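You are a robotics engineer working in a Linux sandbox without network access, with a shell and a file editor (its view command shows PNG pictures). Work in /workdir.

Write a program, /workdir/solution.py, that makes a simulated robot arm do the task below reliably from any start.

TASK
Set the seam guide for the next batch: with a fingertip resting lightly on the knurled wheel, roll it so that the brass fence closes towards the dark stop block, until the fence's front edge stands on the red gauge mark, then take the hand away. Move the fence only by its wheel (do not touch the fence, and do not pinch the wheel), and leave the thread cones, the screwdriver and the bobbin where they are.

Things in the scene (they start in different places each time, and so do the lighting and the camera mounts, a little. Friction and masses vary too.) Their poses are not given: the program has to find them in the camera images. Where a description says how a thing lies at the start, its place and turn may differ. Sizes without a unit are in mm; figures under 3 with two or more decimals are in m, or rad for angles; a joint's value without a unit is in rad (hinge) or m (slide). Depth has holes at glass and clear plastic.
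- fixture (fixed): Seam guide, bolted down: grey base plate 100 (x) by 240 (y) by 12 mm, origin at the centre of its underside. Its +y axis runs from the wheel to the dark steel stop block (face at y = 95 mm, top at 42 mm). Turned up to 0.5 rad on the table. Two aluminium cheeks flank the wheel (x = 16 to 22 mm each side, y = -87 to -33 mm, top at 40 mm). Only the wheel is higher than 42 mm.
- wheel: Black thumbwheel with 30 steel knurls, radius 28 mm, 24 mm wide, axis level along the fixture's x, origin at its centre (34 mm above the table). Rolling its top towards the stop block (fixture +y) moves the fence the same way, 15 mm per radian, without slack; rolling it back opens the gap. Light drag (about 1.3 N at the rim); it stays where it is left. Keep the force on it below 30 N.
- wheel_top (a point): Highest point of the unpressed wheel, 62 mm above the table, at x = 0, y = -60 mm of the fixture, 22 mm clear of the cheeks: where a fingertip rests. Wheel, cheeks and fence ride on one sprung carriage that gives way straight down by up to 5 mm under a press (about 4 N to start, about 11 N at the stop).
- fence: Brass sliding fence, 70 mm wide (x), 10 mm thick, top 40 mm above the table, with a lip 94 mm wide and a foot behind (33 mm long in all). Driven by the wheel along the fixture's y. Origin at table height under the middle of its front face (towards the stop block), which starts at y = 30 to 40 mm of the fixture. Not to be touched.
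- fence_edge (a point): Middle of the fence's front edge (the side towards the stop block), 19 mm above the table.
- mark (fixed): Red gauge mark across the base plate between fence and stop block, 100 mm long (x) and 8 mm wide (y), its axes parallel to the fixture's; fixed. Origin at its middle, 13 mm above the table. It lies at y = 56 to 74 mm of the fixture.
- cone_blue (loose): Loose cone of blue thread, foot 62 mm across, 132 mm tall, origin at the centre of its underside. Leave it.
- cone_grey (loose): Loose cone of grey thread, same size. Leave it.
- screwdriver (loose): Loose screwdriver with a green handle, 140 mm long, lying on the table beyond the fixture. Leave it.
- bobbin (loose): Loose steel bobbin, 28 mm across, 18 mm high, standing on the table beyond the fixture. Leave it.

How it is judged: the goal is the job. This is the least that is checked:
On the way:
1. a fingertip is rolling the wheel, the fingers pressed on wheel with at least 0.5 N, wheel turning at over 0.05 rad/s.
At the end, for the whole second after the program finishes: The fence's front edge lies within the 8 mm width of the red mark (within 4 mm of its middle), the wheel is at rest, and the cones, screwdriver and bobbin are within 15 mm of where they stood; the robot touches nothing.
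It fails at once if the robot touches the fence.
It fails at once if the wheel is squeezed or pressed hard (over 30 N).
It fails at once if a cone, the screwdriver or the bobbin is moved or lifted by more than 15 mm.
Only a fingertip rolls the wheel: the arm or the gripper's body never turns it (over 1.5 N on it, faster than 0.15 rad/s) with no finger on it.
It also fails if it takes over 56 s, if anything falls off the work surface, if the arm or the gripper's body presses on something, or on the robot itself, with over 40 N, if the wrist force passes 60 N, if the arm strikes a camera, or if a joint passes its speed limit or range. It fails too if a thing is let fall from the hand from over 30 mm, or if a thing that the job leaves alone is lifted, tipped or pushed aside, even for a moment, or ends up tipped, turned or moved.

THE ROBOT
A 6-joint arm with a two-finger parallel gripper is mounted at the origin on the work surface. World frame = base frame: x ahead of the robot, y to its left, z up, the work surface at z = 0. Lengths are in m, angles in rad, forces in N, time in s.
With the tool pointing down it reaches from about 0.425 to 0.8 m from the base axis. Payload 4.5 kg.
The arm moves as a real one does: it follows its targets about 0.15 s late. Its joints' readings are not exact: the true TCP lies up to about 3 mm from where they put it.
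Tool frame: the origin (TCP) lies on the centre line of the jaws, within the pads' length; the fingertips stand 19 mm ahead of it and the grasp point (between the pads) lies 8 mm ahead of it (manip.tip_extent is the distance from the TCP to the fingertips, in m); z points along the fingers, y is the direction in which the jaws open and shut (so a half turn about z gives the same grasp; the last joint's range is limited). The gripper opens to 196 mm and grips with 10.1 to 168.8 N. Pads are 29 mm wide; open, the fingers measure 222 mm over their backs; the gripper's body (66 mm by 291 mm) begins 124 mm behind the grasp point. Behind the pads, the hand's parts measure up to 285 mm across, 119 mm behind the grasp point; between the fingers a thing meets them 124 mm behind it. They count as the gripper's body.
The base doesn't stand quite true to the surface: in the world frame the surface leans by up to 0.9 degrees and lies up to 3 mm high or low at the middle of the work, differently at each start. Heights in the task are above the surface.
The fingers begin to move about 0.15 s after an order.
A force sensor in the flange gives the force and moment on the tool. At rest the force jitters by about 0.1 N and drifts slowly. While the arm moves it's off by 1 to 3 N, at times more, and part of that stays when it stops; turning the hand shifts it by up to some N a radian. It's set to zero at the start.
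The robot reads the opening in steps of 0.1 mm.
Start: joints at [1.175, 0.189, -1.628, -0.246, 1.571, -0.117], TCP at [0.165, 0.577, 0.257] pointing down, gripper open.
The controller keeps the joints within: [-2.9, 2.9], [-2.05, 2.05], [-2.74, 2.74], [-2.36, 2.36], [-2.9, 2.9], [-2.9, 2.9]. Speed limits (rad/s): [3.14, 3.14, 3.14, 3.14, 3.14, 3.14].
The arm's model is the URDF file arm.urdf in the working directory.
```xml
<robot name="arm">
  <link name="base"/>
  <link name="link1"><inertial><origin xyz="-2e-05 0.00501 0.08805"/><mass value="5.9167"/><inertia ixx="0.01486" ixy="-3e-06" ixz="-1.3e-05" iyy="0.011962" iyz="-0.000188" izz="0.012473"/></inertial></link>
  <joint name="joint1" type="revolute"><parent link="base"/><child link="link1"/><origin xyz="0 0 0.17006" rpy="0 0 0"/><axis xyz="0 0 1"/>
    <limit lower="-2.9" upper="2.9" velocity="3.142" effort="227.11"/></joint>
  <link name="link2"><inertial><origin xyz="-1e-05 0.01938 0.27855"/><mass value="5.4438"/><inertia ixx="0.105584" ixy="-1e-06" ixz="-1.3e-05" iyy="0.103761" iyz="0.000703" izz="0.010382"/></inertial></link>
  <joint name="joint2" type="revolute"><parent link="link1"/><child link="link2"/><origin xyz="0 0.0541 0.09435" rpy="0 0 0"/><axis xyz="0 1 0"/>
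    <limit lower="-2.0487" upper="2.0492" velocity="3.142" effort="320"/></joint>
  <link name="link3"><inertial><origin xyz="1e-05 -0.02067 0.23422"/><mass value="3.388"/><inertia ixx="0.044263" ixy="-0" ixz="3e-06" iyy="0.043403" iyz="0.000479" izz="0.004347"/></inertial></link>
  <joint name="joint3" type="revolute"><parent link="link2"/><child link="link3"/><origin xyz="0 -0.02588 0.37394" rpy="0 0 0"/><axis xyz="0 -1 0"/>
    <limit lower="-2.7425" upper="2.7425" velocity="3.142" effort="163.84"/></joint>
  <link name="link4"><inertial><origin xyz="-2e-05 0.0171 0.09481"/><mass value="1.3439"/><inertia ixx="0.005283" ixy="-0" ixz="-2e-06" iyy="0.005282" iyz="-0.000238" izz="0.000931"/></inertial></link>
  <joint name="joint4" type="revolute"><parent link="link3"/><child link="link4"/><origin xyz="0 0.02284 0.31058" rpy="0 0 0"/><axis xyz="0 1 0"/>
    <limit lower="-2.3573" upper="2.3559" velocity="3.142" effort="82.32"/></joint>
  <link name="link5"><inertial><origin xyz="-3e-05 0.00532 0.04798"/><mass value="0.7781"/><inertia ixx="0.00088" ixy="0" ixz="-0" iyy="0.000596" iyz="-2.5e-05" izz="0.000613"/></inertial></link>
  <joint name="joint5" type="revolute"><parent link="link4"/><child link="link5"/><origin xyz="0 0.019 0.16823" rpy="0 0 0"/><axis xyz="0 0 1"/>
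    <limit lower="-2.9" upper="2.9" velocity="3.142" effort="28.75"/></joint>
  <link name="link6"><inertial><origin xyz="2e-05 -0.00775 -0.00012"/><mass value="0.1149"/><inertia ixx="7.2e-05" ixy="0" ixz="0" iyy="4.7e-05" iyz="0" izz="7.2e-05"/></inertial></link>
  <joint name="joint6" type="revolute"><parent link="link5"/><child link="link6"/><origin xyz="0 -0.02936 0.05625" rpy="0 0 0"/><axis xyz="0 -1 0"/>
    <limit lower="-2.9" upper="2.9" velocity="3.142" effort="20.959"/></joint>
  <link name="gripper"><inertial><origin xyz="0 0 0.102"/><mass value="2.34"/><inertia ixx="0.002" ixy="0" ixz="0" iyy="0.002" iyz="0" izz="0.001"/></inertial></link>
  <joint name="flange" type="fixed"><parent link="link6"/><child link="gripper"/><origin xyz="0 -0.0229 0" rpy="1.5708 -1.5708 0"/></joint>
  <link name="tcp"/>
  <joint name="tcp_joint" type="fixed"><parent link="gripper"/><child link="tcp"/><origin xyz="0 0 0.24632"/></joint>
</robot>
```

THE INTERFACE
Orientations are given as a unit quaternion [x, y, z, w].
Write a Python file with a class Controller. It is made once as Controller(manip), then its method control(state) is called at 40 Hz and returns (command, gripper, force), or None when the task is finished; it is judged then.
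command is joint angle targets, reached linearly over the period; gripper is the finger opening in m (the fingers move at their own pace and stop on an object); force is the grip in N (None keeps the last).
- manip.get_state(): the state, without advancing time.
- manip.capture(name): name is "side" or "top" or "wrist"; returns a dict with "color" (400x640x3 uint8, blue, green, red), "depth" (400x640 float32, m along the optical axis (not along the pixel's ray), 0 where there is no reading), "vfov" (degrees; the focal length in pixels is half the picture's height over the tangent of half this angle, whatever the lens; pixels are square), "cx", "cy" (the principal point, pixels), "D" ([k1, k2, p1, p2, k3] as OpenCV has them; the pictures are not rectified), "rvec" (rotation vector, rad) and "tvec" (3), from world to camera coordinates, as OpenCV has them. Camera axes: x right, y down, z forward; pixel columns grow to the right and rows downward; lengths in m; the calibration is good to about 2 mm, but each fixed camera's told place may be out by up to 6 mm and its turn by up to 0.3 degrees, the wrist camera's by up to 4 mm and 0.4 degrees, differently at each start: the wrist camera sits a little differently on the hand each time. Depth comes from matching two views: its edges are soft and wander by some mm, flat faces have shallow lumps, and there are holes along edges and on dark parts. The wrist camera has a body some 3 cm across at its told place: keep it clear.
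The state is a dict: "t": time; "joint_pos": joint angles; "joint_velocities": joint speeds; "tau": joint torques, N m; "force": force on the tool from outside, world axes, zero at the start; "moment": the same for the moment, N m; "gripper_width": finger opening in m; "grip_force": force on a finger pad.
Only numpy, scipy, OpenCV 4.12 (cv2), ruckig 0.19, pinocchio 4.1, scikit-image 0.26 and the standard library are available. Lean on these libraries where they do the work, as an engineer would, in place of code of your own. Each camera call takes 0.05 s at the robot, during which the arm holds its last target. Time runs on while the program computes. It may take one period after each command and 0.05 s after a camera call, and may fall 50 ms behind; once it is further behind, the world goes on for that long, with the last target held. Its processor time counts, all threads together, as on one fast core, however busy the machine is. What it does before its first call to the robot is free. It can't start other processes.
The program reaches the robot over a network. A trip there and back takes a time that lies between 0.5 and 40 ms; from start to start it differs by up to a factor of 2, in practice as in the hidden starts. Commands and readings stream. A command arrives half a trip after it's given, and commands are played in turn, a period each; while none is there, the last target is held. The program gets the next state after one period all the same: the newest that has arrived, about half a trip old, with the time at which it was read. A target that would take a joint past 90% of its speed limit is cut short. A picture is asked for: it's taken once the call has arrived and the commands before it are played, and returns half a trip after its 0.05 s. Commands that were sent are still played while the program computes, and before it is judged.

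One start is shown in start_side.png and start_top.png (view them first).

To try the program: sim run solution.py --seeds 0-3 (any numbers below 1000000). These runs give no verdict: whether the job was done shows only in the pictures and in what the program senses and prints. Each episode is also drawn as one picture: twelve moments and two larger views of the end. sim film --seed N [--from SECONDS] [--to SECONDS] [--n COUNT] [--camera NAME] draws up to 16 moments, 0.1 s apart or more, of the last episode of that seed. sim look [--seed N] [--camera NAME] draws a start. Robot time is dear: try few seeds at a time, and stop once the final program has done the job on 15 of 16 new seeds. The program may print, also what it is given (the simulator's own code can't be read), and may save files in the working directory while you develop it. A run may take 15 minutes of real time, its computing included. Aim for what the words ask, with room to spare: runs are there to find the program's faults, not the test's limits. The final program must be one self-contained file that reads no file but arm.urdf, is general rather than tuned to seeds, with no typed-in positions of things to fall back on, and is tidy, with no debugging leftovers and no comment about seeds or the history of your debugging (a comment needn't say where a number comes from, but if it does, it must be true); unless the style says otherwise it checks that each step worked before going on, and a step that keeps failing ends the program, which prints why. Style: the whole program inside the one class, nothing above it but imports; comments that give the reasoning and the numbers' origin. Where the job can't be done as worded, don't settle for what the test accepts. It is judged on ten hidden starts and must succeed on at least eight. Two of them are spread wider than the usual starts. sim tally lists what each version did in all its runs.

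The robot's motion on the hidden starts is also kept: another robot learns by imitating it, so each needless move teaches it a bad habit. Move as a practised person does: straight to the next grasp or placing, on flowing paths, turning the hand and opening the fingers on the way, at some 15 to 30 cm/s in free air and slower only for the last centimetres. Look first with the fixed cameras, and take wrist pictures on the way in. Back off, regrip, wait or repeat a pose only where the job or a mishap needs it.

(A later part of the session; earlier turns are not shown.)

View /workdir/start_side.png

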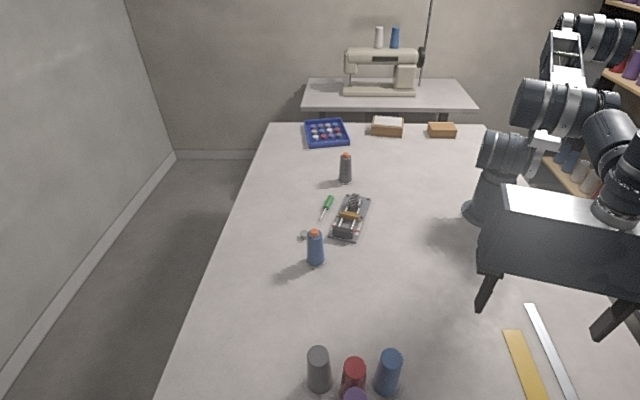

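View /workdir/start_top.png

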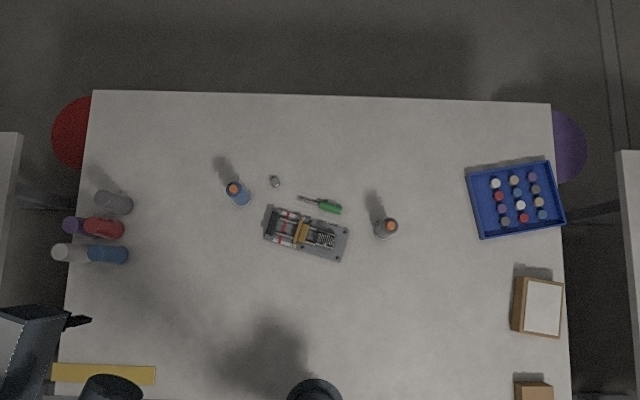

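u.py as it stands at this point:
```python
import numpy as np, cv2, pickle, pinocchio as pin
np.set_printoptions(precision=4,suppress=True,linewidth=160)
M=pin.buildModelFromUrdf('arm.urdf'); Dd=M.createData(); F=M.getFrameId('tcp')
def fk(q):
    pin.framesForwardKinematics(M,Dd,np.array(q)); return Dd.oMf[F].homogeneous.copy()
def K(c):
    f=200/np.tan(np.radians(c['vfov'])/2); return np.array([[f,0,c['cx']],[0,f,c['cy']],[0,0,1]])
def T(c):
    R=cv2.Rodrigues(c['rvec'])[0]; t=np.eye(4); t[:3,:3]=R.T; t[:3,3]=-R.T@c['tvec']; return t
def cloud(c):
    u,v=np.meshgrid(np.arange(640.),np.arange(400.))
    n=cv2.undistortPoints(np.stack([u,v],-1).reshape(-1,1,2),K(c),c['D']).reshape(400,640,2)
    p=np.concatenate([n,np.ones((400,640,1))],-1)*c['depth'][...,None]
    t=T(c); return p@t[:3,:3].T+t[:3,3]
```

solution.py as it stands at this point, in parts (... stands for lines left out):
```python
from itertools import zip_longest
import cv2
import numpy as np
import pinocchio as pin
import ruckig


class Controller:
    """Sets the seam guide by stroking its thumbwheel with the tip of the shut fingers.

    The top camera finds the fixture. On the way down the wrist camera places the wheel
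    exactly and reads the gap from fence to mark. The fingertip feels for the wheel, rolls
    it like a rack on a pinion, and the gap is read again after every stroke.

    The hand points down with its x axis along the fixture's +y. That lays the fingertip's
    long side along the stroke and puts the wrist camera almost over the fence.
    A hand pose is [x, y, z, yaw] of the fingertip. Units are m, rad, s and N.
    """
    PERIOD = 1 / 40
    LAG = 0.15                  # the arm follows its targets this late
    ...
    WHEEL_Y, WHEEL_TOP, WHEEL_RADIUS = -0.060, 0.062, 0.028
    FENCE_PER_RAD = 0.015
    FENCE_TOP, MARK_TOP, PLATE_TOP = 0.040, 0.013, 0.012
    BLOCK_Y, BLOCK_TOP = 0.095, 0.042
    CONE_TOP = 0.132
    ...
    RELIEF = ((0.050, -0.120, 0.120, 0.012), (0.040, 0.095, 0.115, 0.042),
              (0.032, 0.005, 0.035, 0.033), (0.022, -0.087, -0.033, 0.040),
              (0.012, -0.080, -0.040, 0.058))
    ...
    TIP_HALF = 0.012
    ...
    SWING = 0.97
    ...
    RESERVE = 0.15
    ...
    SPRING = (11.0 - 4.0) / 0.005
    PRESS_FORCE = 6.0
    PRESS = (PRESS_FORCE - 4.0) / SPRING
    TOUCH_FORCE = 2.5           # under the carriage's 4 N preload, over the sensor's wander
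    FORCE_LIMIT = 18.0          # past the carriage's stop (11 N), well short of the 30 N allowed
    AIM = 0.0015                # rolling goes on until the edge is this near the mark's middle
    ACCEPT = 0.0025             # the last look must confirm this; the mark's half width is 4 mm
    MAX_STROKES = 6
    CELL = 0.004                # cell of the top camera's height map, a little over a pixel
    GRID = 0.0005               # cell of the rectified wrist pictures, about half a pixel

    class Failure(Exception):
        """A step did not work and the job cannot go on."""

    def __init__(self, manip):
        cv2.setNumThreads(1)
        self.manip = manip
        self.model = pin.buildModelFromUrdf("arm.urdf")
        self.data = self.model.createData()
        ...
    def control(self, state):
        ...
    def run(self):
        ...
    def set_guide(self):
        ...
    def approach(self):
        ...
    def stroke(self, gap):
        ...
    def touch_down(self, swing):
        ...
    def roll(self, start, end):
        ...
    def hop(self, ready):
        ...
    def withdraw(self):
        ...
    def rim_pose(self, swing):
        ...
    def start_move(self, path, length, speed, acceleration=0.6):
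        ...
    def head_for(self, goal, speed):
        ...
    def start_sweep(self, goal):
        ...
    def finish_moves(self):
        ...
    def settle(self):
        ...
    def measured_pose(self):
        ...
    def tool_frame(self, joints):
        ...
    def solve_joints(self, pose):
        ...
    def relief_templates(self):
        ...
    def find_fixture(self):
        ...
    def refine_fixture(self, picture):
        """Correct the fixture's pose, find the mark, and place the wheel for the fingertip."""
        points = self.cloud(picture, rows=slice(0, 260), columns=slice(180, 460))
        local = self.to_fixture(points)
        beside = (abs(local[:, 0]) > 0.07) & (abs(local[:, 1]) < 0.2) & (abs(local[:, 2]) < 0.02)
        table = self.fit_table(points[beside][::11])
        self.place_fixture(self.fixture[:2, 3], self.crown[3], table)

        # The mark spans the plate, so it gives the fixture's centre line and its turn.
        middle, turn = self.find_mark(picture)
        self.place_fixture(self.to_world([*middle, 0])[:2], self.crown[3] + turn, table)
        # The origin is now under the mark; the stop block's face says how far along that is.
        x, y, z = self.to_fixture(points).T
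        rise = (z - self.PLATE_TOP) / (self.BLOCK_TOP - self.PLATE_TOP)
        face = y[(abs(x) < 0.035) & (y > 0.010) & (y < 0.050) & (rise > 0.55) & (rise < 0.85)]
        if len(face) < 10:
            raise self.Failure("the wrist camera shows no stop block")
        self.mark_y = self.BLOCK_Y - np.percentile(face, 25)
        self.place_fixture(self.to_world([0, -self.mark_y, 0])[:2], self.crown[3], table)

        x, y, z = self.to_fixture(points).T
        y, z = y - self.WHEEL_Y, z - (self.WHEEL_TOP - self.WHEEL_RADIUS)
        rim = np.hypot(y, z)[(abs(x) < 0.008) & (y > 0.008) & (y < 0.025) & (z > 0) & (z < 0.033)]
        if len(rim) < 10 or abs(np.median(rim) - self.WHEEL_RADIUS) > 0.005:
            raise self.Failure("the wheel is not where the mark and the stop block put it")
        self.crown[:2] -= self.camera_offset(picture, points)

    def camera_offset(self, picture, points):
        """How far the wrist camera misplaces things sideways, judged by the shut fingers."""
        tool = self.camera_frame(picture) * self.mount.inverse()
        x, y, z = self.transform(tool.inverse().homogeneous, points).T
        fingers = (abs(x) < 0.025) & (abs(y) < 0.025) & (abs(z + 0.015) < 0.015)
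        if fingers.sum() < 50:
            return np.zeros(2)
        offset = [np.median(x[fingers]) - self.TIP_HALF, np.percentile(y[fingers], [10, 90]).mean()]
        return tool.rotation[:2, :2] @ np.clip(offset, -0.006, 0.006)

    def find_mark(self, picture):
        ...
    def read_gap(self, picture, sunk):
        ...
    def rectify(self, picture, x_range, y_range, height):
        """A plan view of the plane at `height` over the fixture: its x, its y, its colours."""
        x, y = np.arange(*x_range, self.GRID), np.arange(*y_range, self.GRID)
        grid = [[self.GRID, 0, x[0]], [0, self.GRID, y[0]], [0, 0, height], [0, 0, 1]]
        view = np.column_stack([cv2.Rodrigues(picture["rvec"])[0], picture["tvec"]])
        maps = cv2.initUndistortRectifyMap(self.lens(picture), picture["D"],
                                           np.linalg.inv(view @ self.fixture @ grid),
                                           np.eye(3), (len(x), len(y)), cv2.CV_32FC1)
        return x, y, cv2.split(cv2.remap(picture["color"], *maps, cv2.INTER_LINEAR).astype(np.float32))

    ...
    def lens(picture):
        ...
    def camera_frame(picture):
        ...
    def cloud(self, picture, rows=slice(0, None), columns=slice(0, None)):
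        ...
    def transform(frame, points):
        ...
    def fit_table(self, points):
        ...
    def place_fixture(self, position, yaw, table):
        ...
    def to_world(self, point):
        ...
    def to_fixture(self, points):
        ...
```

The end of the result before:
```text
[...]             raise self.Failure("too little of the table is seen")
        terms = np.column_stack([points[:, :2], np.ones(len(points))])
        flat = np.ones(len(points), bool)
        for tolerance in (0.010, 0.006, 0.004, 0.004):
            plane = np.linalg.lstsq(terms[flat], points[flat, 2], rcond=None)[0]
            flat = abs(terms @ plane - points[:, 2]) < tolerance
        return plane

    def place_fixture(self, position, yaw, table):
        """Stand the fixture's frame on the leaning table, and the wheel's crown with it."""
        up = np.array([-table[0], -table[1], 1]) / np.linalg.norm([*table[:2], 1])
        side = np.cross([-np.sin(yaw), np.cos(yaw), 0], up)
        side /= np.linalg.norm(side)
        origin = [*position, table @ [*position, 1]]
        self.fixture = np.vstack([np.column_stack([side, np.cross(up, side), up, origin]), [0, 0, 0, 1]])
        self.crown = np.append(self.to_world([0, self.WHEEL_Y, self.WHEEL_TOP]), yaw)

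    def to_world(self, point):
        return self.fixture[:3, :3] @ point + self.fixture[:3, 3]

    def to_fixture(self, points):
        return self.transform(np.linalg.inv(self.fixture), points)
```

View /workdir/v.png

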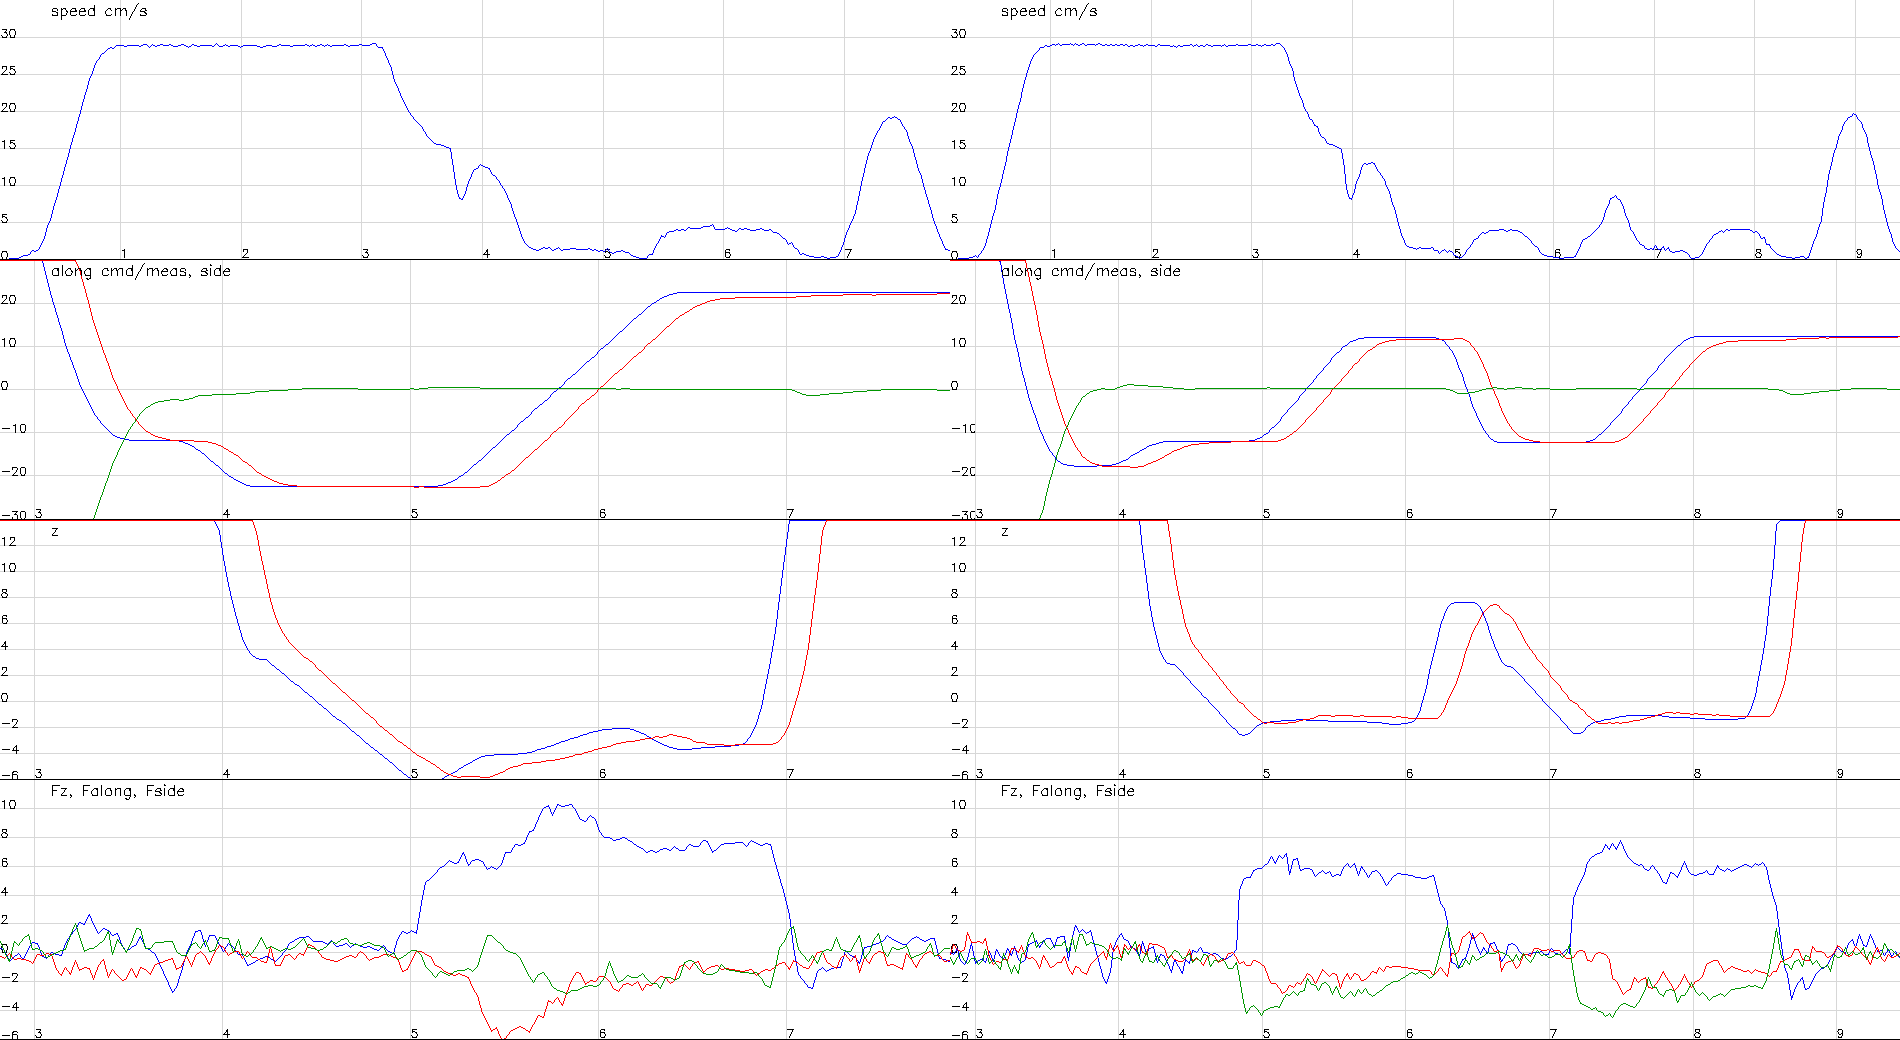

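```bash
cd /workdir; cat > st.py <<'E'
from u import *
import solution,glob
class Mn: tip_extent=.019
rng=np.random.default_rng(0)
for f in glob.glob('data/r*')+glob.glob('old/r*'):
    d=pickle.load(open(f,'rb')); m=Mn(); top=[p for k,t,p in d['pics'] if k=='top'][0]; m.capture=lambda n:top
    C=solution.Controller(m); C.find_fixture(); f0,c0=C.fixture.copy(),C.crown.copy()
    W=[p for k,t,p in d['pics'] if k=='wrist']; C.mount=pin.SE3(fk([1.175,0.1893,-1.628,-0.2456,1.5708,-0.117])).actInv(C.camera_frame(W[0]))
    C.refine_fixture(W[1]); g0=C.read_gap(W[1],0); cr=C.crown.copy(); ft=C.fixture.copy(); e=[];fails=[]
    for i in range(30):
        p=dict(W[1]); gain=rng.choice([.5,.7,1,1.5])*rng.uniform(.88,1.12,3); p['color']=np.clip(p['color']*gain+rng.normal(0,2,p['color'].shape),0,255).astype('u1')
        C.place_fixture(ft[:2,3]+rng.uniform(-.018,.018,2),cr[3]+rng.uniform(-.08,.08),np.array([0,0,ft[2,3]+rng.uniform(-.009,.009)]))
        try: C.refine_fixture(p); e.append([abs(C.read_gap(p,0)-g0),np.linalg.norm((C.crown-cr)[:3])])
        except C.Failure as x: fails.append((str(x)[-22:],gain.round(2).tolist()))
    P=C.cloud(top); P=P[(P[:,2]>.08)&(P[:,2]<.16)&(P[:,0]>.33)&(abs(P[:,1])<.7)]; L=d['log'][:,5:8]
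    dh=np.linalg.norm(L[:,None,:2]-P[None,:,:2],axis=2); dz=np.maximum(L[:,None,2]-P[None,:,2],0)
    print(f,'max gap/crown err',(np.max(e,0)*1e3).round(1),'tip-cone',round(np.hypot(dh,dz).min()*1e3),fails)
E
python3 st.py
```

```text
data/r630_-43.pkl max gap/crown err [1.2 1.3] tip-cone 104 []
data/r496_142.pkl max gap/crown err [1.1 1.6] tip-cone 101 []
data/r601_57.pkl max gap/crown err [1.3 2. ] tip-cone 110 [('mark is not seen whole', [1.41, 1.67, 1.35])]
data/r617_-104.pkl max gap/crown err [1.8 2.5] tip-cone 123 []
old/r488_22.pkl max gap/crown err [1.  1.9] tip-cone 72 []
old/r599_40.pkl max gap/crown err [0.5 4.5] tip-cone 152 [('mark is not seen whole', [0.55, 0.45, 0.54]), ('mark is not seen whole', [1.49, 1.67, 1.33])]
old/r634_-120.pkl max gap/crown err [1.7 1.4] tip-cone 153 []
old/r630_-43.pkl max gap/crown err [2.4 2.9] tip-cone 104 [(' the stop block put it', [0.91, 1.09, 0.91])]
old/r655_125.pkl max gap/crown err [0.9 1.1] tip-cone 145 []
old/r461_-156.pkl max gap/crown err [0.7 1.1] tip-cone 65 [('mark is not seen whole', [0.73, 0.62, 0.72])]
old/r559_-140.pkl max gap/crown err [3.9 2. ] tip-cone 126 [('mark is not seen whole', [0.54, 0.44, 0.55]), ('mark is not seen whole', [0.71, 0.66, 0.72]), ('mark is not seen whole', [0.76, 0.64, 0.66])]
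old/r672_-7.pkl max gap/crown err [3.3 3.7] tip-cone 119 []
```

```bash
cd /workdir; python3 - <<'E'
s=open('solution.py').read()
a='''        return x, y, cv2.split(cv2.remap(picture["color"], *maps, cv2.INTER_LINEAR).astype(np.float32))
'''
assert a in s
s=s.replace(a,'''        plan = cv2.remap(picture["color"], *maps, cv2.INTER_LINEAR)
        # Most of the view is grey table. Scaling that to one fixed grey takes out the light's
        # strength and tint, which would otherwise shift the colour edges.
        grey = np.median(picture["color"][self.VIEW][::4, ::4], axis=(0, 1))
        return x, y, cv2.split(plan * (170 / np.maximum(grey, 1)))
''')
s=s.replace("self.cloud(picture, rows=slice(0, 260), columns=slice(180, 460))","self.cloud(picture, *self.VIEW)")
s=s.replace('''about half a pixel
''','''about half a pixel
    # Rows and columns of the wrist picture around the fixture; lower rows show the gripper's body.
    VIEW = (slice(0, 250), slice(180, 460))
''')
s=s.replace("# The origin is now under the mark; the stop block's face says how far along that is.","# The origin is now under the mark; the stop block's face says how far along that is.\n        # The lower quartile is taken as the block's blurred sides add points behind the face.")
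s=s.replace("        x, y, z = self.to_fixture(points).T\n        y, z = y - self.WHEEL_Y","        # Check: the wheel's front quarter, which the fingers do not hide, must lie on its circle.\n        x, y, z = self.to_fixture(points).T\n        y, z = y - self.WHEEL_Y")
s=s.replace("        fingers = (abs(x)","        # The fingers' side that faces the camera is known to be at x = TIP_HALF, centred on y = 0.\n        fingers = (abs(x)")
s=s.replace("        if fingers.sum() < 50:\n","        if fingers.sum() < 50:      # the told place is good enough to land on the 24 mm wheel\n")
s=s.replace("places the wheel\n    exactly and","places the wheel\n    closely and")
open('solution.py','w').write(s)
E
python3 st.py
```

```text
data/r630_-43.pkl max gap/crown err [0.3 0.9] tip-cone 104 []
data/r496_142.pkl max gap/crown err [0.6 0.7] tip-cone 101 []
data/r601_57.pkl max gap/crown err [0.6 1.1] tip-cone 110 [('mark is not seen whole', [1.41, 1.67, 1.35])]
data/r617_-104.pkl max gap/crown err [0.6 1.3] tip-cone 123 []
old/r488_22.pkl max gap/crown err [0.8 1.4] tip-cone 72 []
old/r599_40.pkl max gap/crown err [0.3 0.6] tip-cone 152 [('mark is not seen whole', [1.49, 1.67, 1.33]), ('mark is not seen whole', [1.52, 1.54, 1.33])]
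old/r634_-120.pkl max gap/crown err [0.3 1.7] tip-cone 153 []
old/r630_-43.pkl max gap/crown err [0.3 0.7] tip-cone 104 [('mark is not seen whole', [1.54, 1.65, 1.37])]
old/r655_125.pkl max gap/crown err [0.6 1.1] tip-cone 145 [('mark is not seen whole', [1.39, 1.65, 1.36])]
old/r461_-156.pkl max gap/crown err [1.2 6.8] tip-cone 65 []
old/r559_-140.pkl max gap/crown err [0.3 1.4] tip-cone 126 [('mark is not seen whole', [1.36, 1.57, 1.34])]
old/r672_-7.pkl max gap/crown err [0.5 1.1] tip-cone 119 []
```

```bash
cd /workdir; sed -e 's/; e.append(\(.*\))$/; e.append(\1); (e[-1][1]>.002) and print(gain,(C.crown-cr)*1e3,C.mark_y,d["mark"])/' st.py > st2.py; python3 st2.py | grep -v tip-cone
```

```text
[1.4076 1.6247 1.4512] [ 6.753   0.661   0.1335 51.8149] 0.06536153279972708 0.06419604075848367
```

```bash
cd /workdir; sim run solution.py --seeds 100-107 | grep -v 'printed:'
```

```text
seed 100: ran (10.83 s)
  peaks (forces smoothed over 0.04 s; joint_speed as a share of its limit): {'wrist_N': 7.67, 'joint_speed': 0.22}
    Done: the fence's edge is 0.4 mm from the mark's middle.
seed 101: ran (11.32 s)
  peaks (forces smoothed over 0.04 s; joint_speed as a share of its limit): {'wrist_N': 9.61, 'joint_speed': 0.24}
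    Done: the fence's edge is 0.1 mm from the mark's middle.
seed 102: ran (10.11 s)
  peaks (forces smoothed over 0.04 s; joint_speed as a share of its limit): {'wrist_N': 7.66, 'joint_speed': 0.23}
    Done: the fence's edge is 0.6 mm from the mark's middle.
seed 103: ran (9.3 s)
  peaks (forces smoothed over 0.04 s; joint_speed as a share of its limit): {'wrist_N': 7.87, 'joint_speed': 0.27}
    Done: the fence's edge is 0.1 mm from the mark's middle.
seed 104: ran (11.14 s)
  peaks (forces smoothed over 0.04 s; joint_speed as a share of its limit): {'wrist_N': 9.09, 'joint_speed': 0.21}
    Done: the fence's edge is 0.2 mm from the mark's middle.
seed 105: ran (10.47 s)
  peaks (forces smoothed over 0.04 s; joint_speed as a share of its limit): {'wrist_N': 7.77, 'joint_speed': 0.24}
    Done: the fence's edge is 0.1 mm from the mark's middle.
seed 106: ran (11.11 s)
  peaks (forces smoothed over 0.04 s; joint_speed as a share of its limit): {'wrist_N': 8.48, 'joint_speed': 0.23}
    Done: the fence's edge is 0.0 mm from the mark's middle.
seed 107: ran (8.55 s)
  peaks (forces smoothed over 0.04 s; joint_speed as a share of its limit): {'wrist_N': 7.7, 'joint_speed': 0.27}
    Done: the fence's edge is 0.6 mm from the mark's middle.
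seed 100 drawn, picture: /workdir/pics/film_26_100.png
seed 101 drawn, picture: /workdir/pics/film_26_101.png
seed 102 drawn, picture: /workdir/pics/film_26_102.png
seed 103 drawn, picture: /workdir/pics/film_26_103.png
seed 104 drawn, picture: /workdir/pics/film_26_104.png
seed 105 drawn, picture: /workdir/pics/film_26_105.png
seed 106 drawn, picture: /workdir/pics/film_26_106.png
seed 107 drawn, picture: /workdir/pics/film_26_107.png
8 run
```

```bash
cd /workdir; sim run solution.py --seeds 108-115 | grep -v 'printed:\|drawn'; python3 - <<'E'
import cv2,glob,numpy as np
t=[]
for s in range(100,116):
    im=cv2.imread(glob.glob(f'pics/film_*_{s}.png')[0])
    t.append(cv2.resize(im[700:850,225:355],None,fx=3.4,fy=3.4,interpolation=cv2.INTER_CUBIC))
cv2.imwrite('v.png',np.vstack([np.hstack(t[i:i+4]) for i in range(0,16,4)]))
E
sim tally
```

View /workdir/v.png

View /workdir/pics/film_26_101.png

```text
seed 108: ran (8.54 s)
  peaks (forces smoothed over 0.04 s; joint_speed as a share of its limit): {'wrist_N': 7.54, 'joint_speed': 0.2}
    Done: the fence's edge is 0.1 mm from the mark's middle.
seed 109: ran (10.69 s)
  peaks (forces smoothed over 0.04 s; joint_speed as a share of its limit): {'wrist_N': 7.92, 'joint_speed': 0.19}
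    Done: the fence's edge is 0.5 mm from the mark's middle.
seed 110: ran (11.65 s)
  peaks (forces smoothed over 0.04 s; joint_speed as a share of its limit): {'wrist_N': 9.52, 'joint_speed': 0.22}
    Done: the fence's edge is 0.0 mm from the mark's middle.
seed 111: ran (9.42 s)
  peaks (forces smoothed over 0.04 s; joint_speed as a share of its limit): {'wrist_N': 8.08, 'joint_speed': 0.25}
    Done: the fence's edge is 0.1 mm from the mark's middle.
seed 112: ran (11.03 s)
  peaks (forces smoothed over 0.04 s; joint_speed as a share of its limit): {'wrist_N': 8.47, 'joint_speed': 0.26}
    Done: the fence's edge is 0.2 mm from the mark's middle.
seed 113: ran (11.92 s)
  peaks (forces smoothed over 0.04 s; joint_speed as a share of its limit): {'wrist_N': 7.51, 'joint_speed': 0.25}
    Done: the fence's edge is 0.3 mm from the mark's middle.
seed 114: ran (11.88 s)
  peaks (forces smoothed over 0.04 s; joint_speed as a share of its limit): {'wrist_N': 8.03, 'joint_speed': 0.26}
    Done: the fence's edge is 0.9 mm from the mark's middle.
seed 115: ran (10.99 s)
  peaks (forces smoothed over 0.04 s; joint_speed as a share of its limit): {'wrist_N': 7.45, 'joint_speed': 0.27}
    Done: the fence's edge is 0.7 mm from the mark's middle.
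8 run
version 1, probe.py: 4 runs, on seeds 0-3; peak wrist force 0 N, highest fall 0 mm, largest shift of a thing to be left alone 0 mm
version 2, probe2.py: 2 runs, on seeds 0-1; peak wrist force 1 N, highest fall 0 mm, largest shift of a thing to be left alone 0 mm
version 3, dev.py: 2 runs, on seeds 0-1; peak wrist force 9 N, highest fall 0 mm, largest shift of a thing to be left alone 0 mm
version 4, dev.py: 6 runs, on seeds 2-7; peak wrist force 11 N, highest fall 0 mm, largest shift of a thing to be left alone 0 mm
version 5, dev.py: 4 runs, on seeds 5,8-10; peak wrist force 10 N, highest fall 0 mm, largest shift of a thing to be left alone 0 mm
version 6, solution.py as it stands: 16 runs, on seeds 100-115; peak wrist force 10 N, highest fall 0 mm, largest shift of a thing to be left alone 0 mm
```

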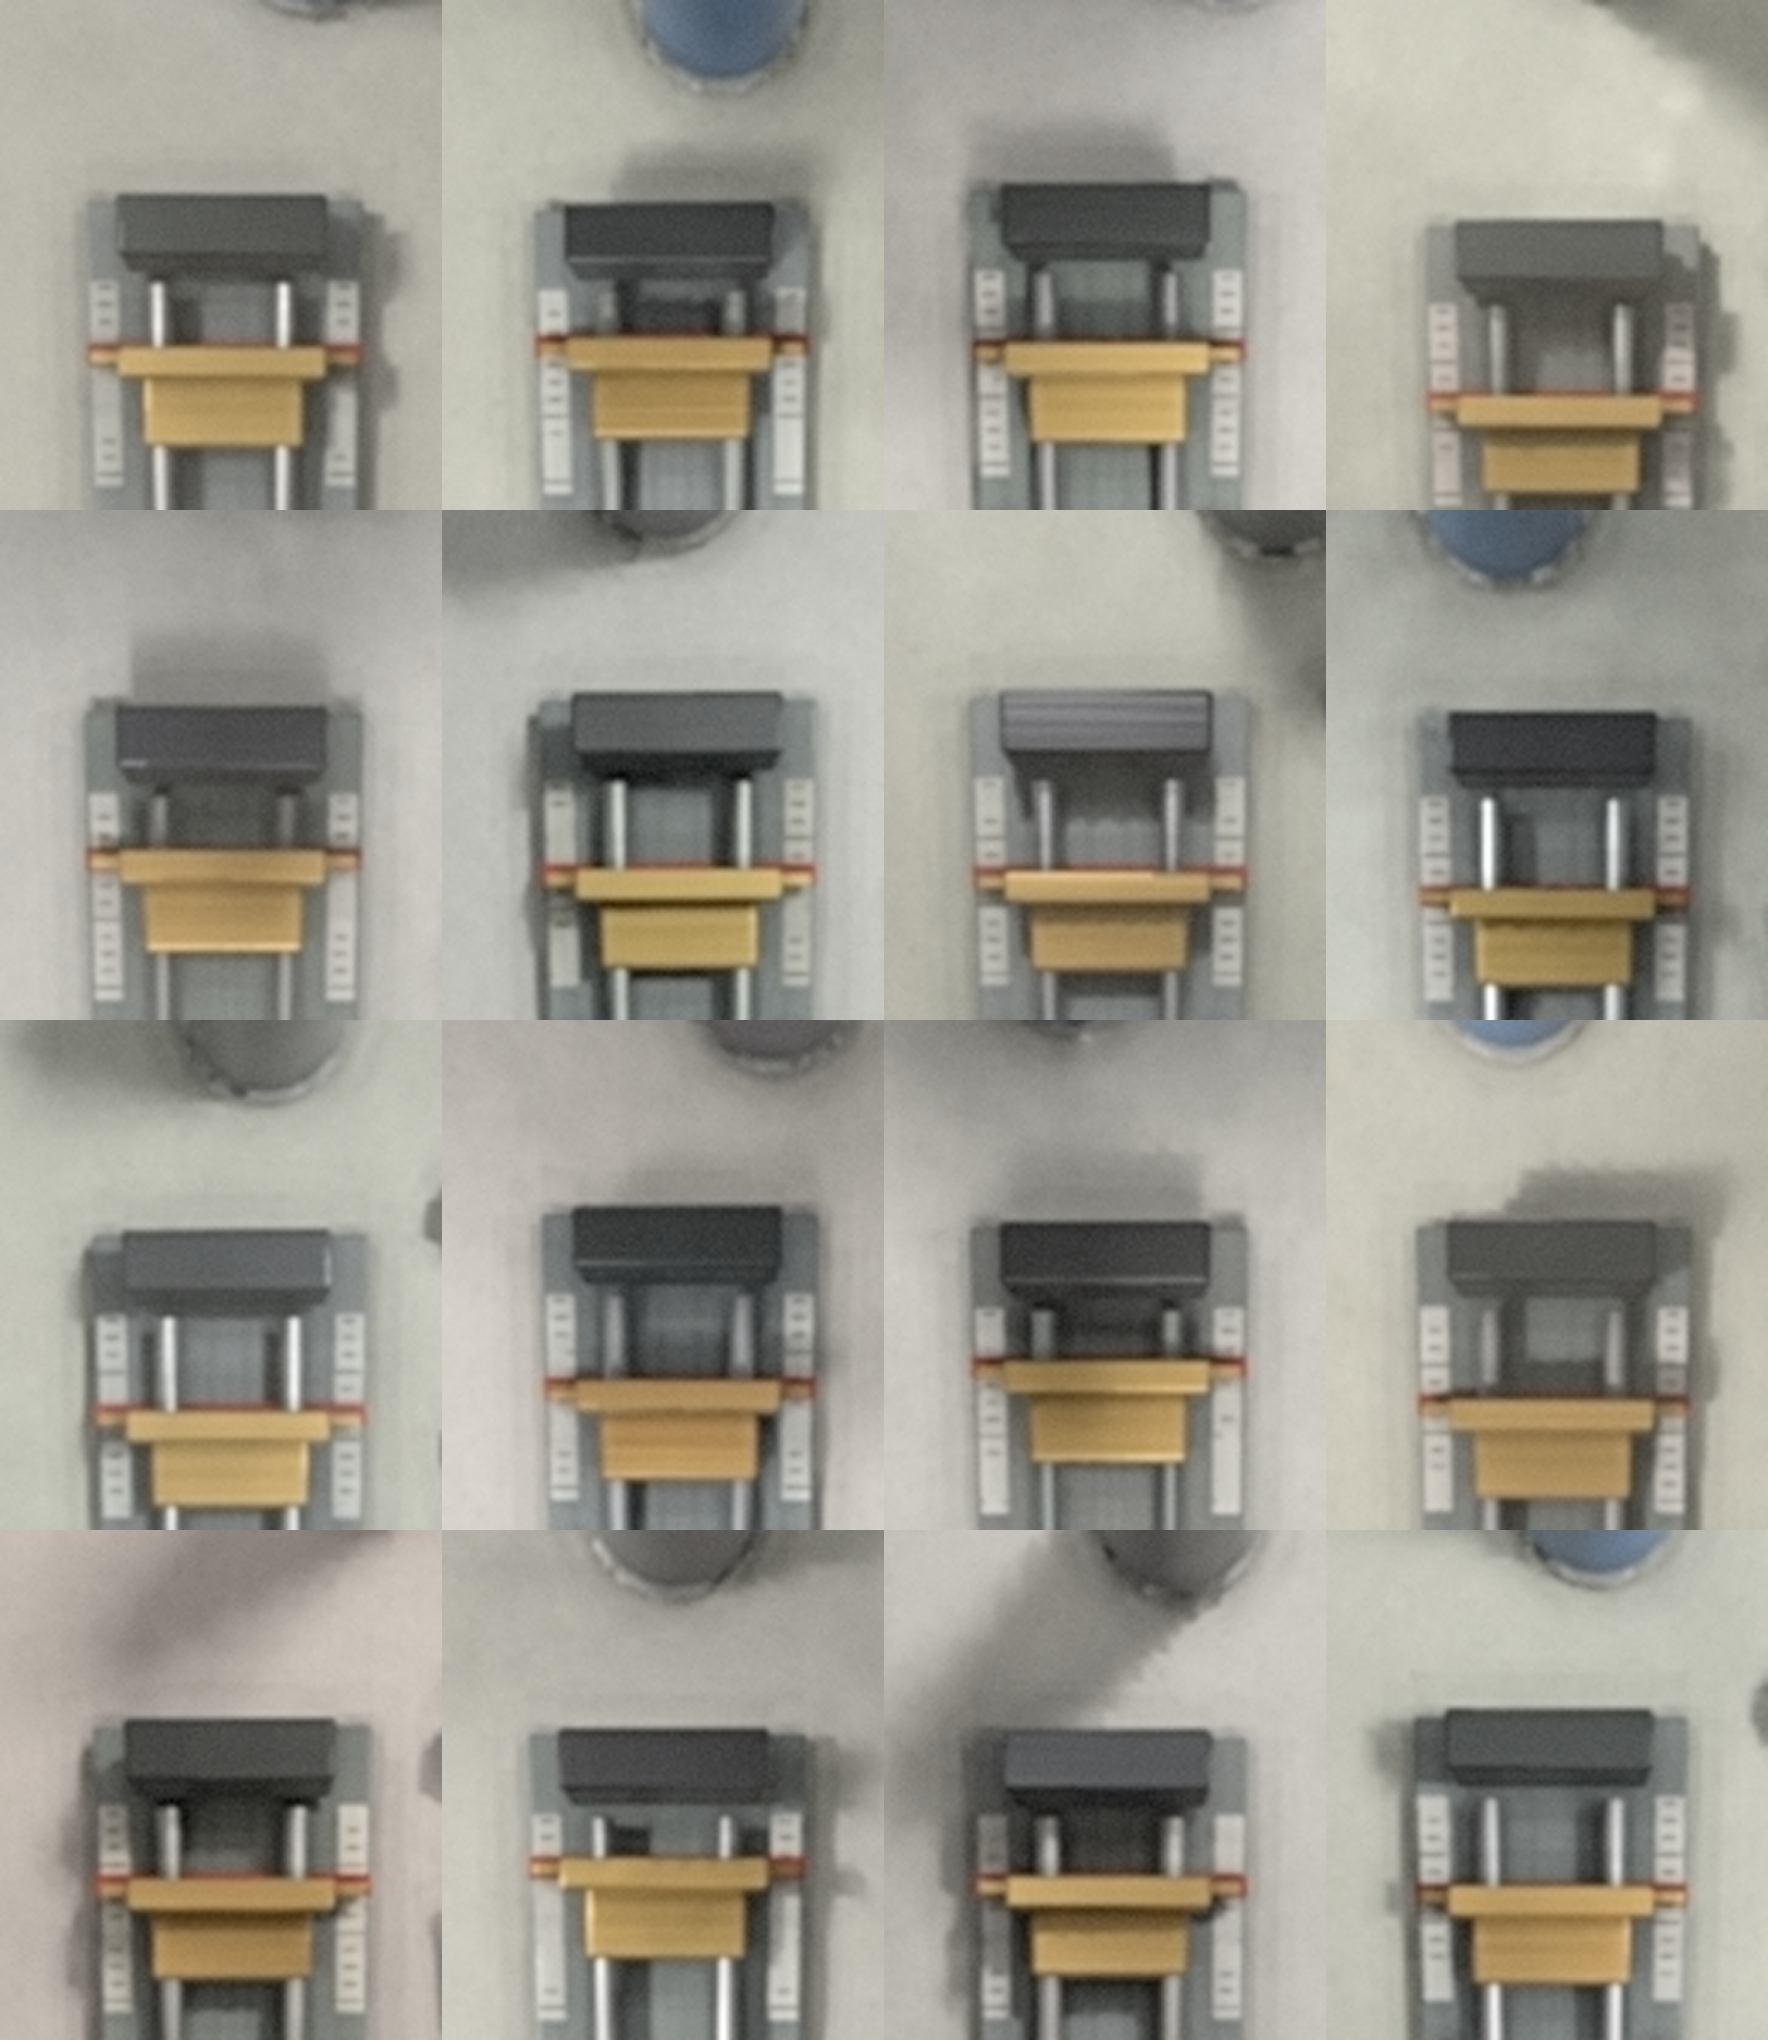

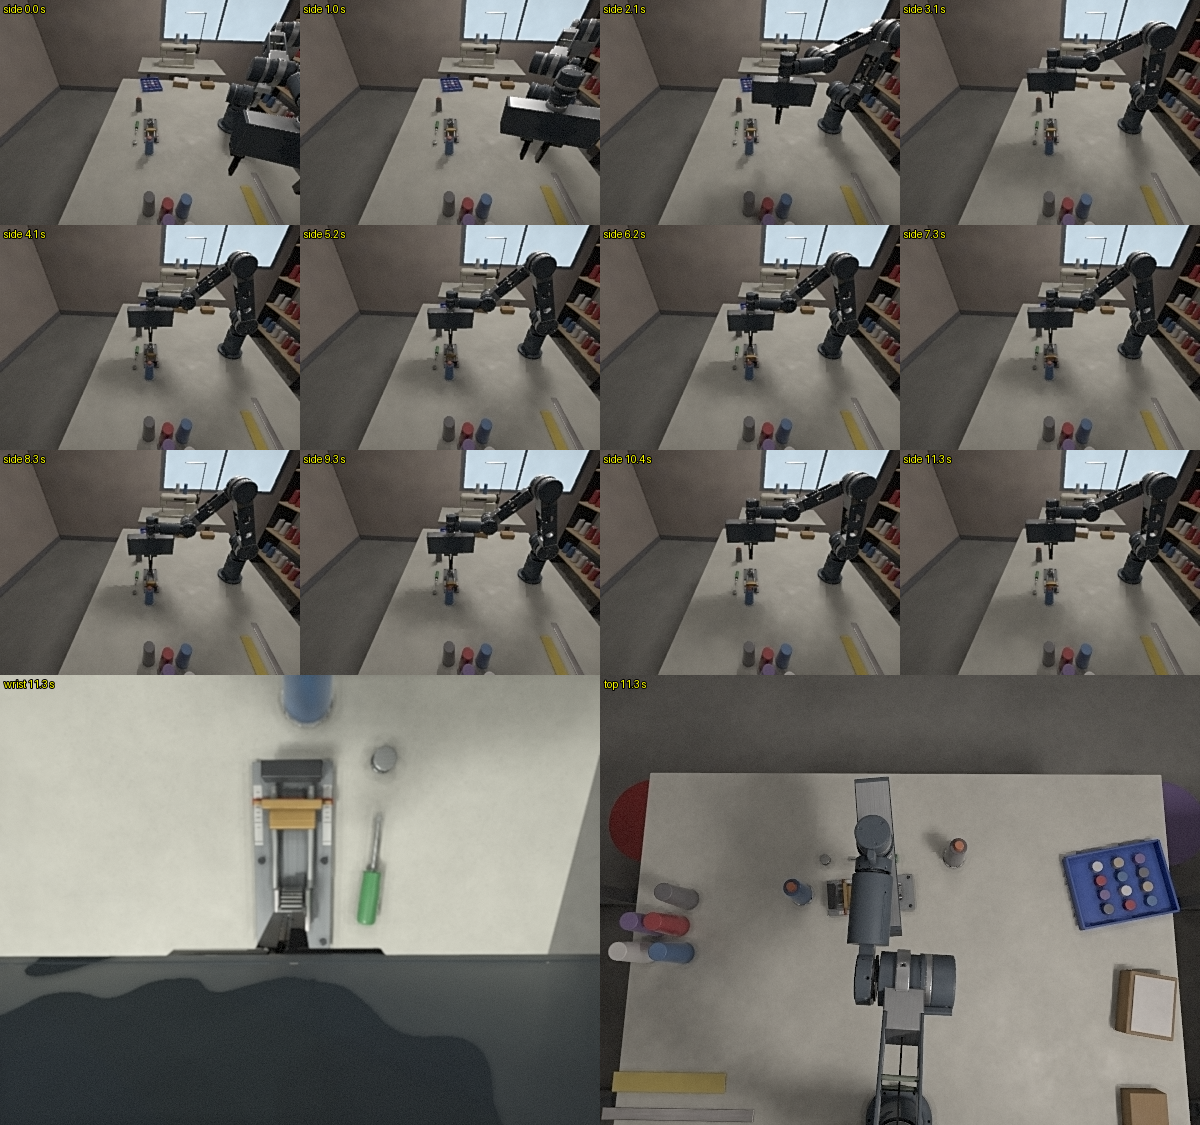

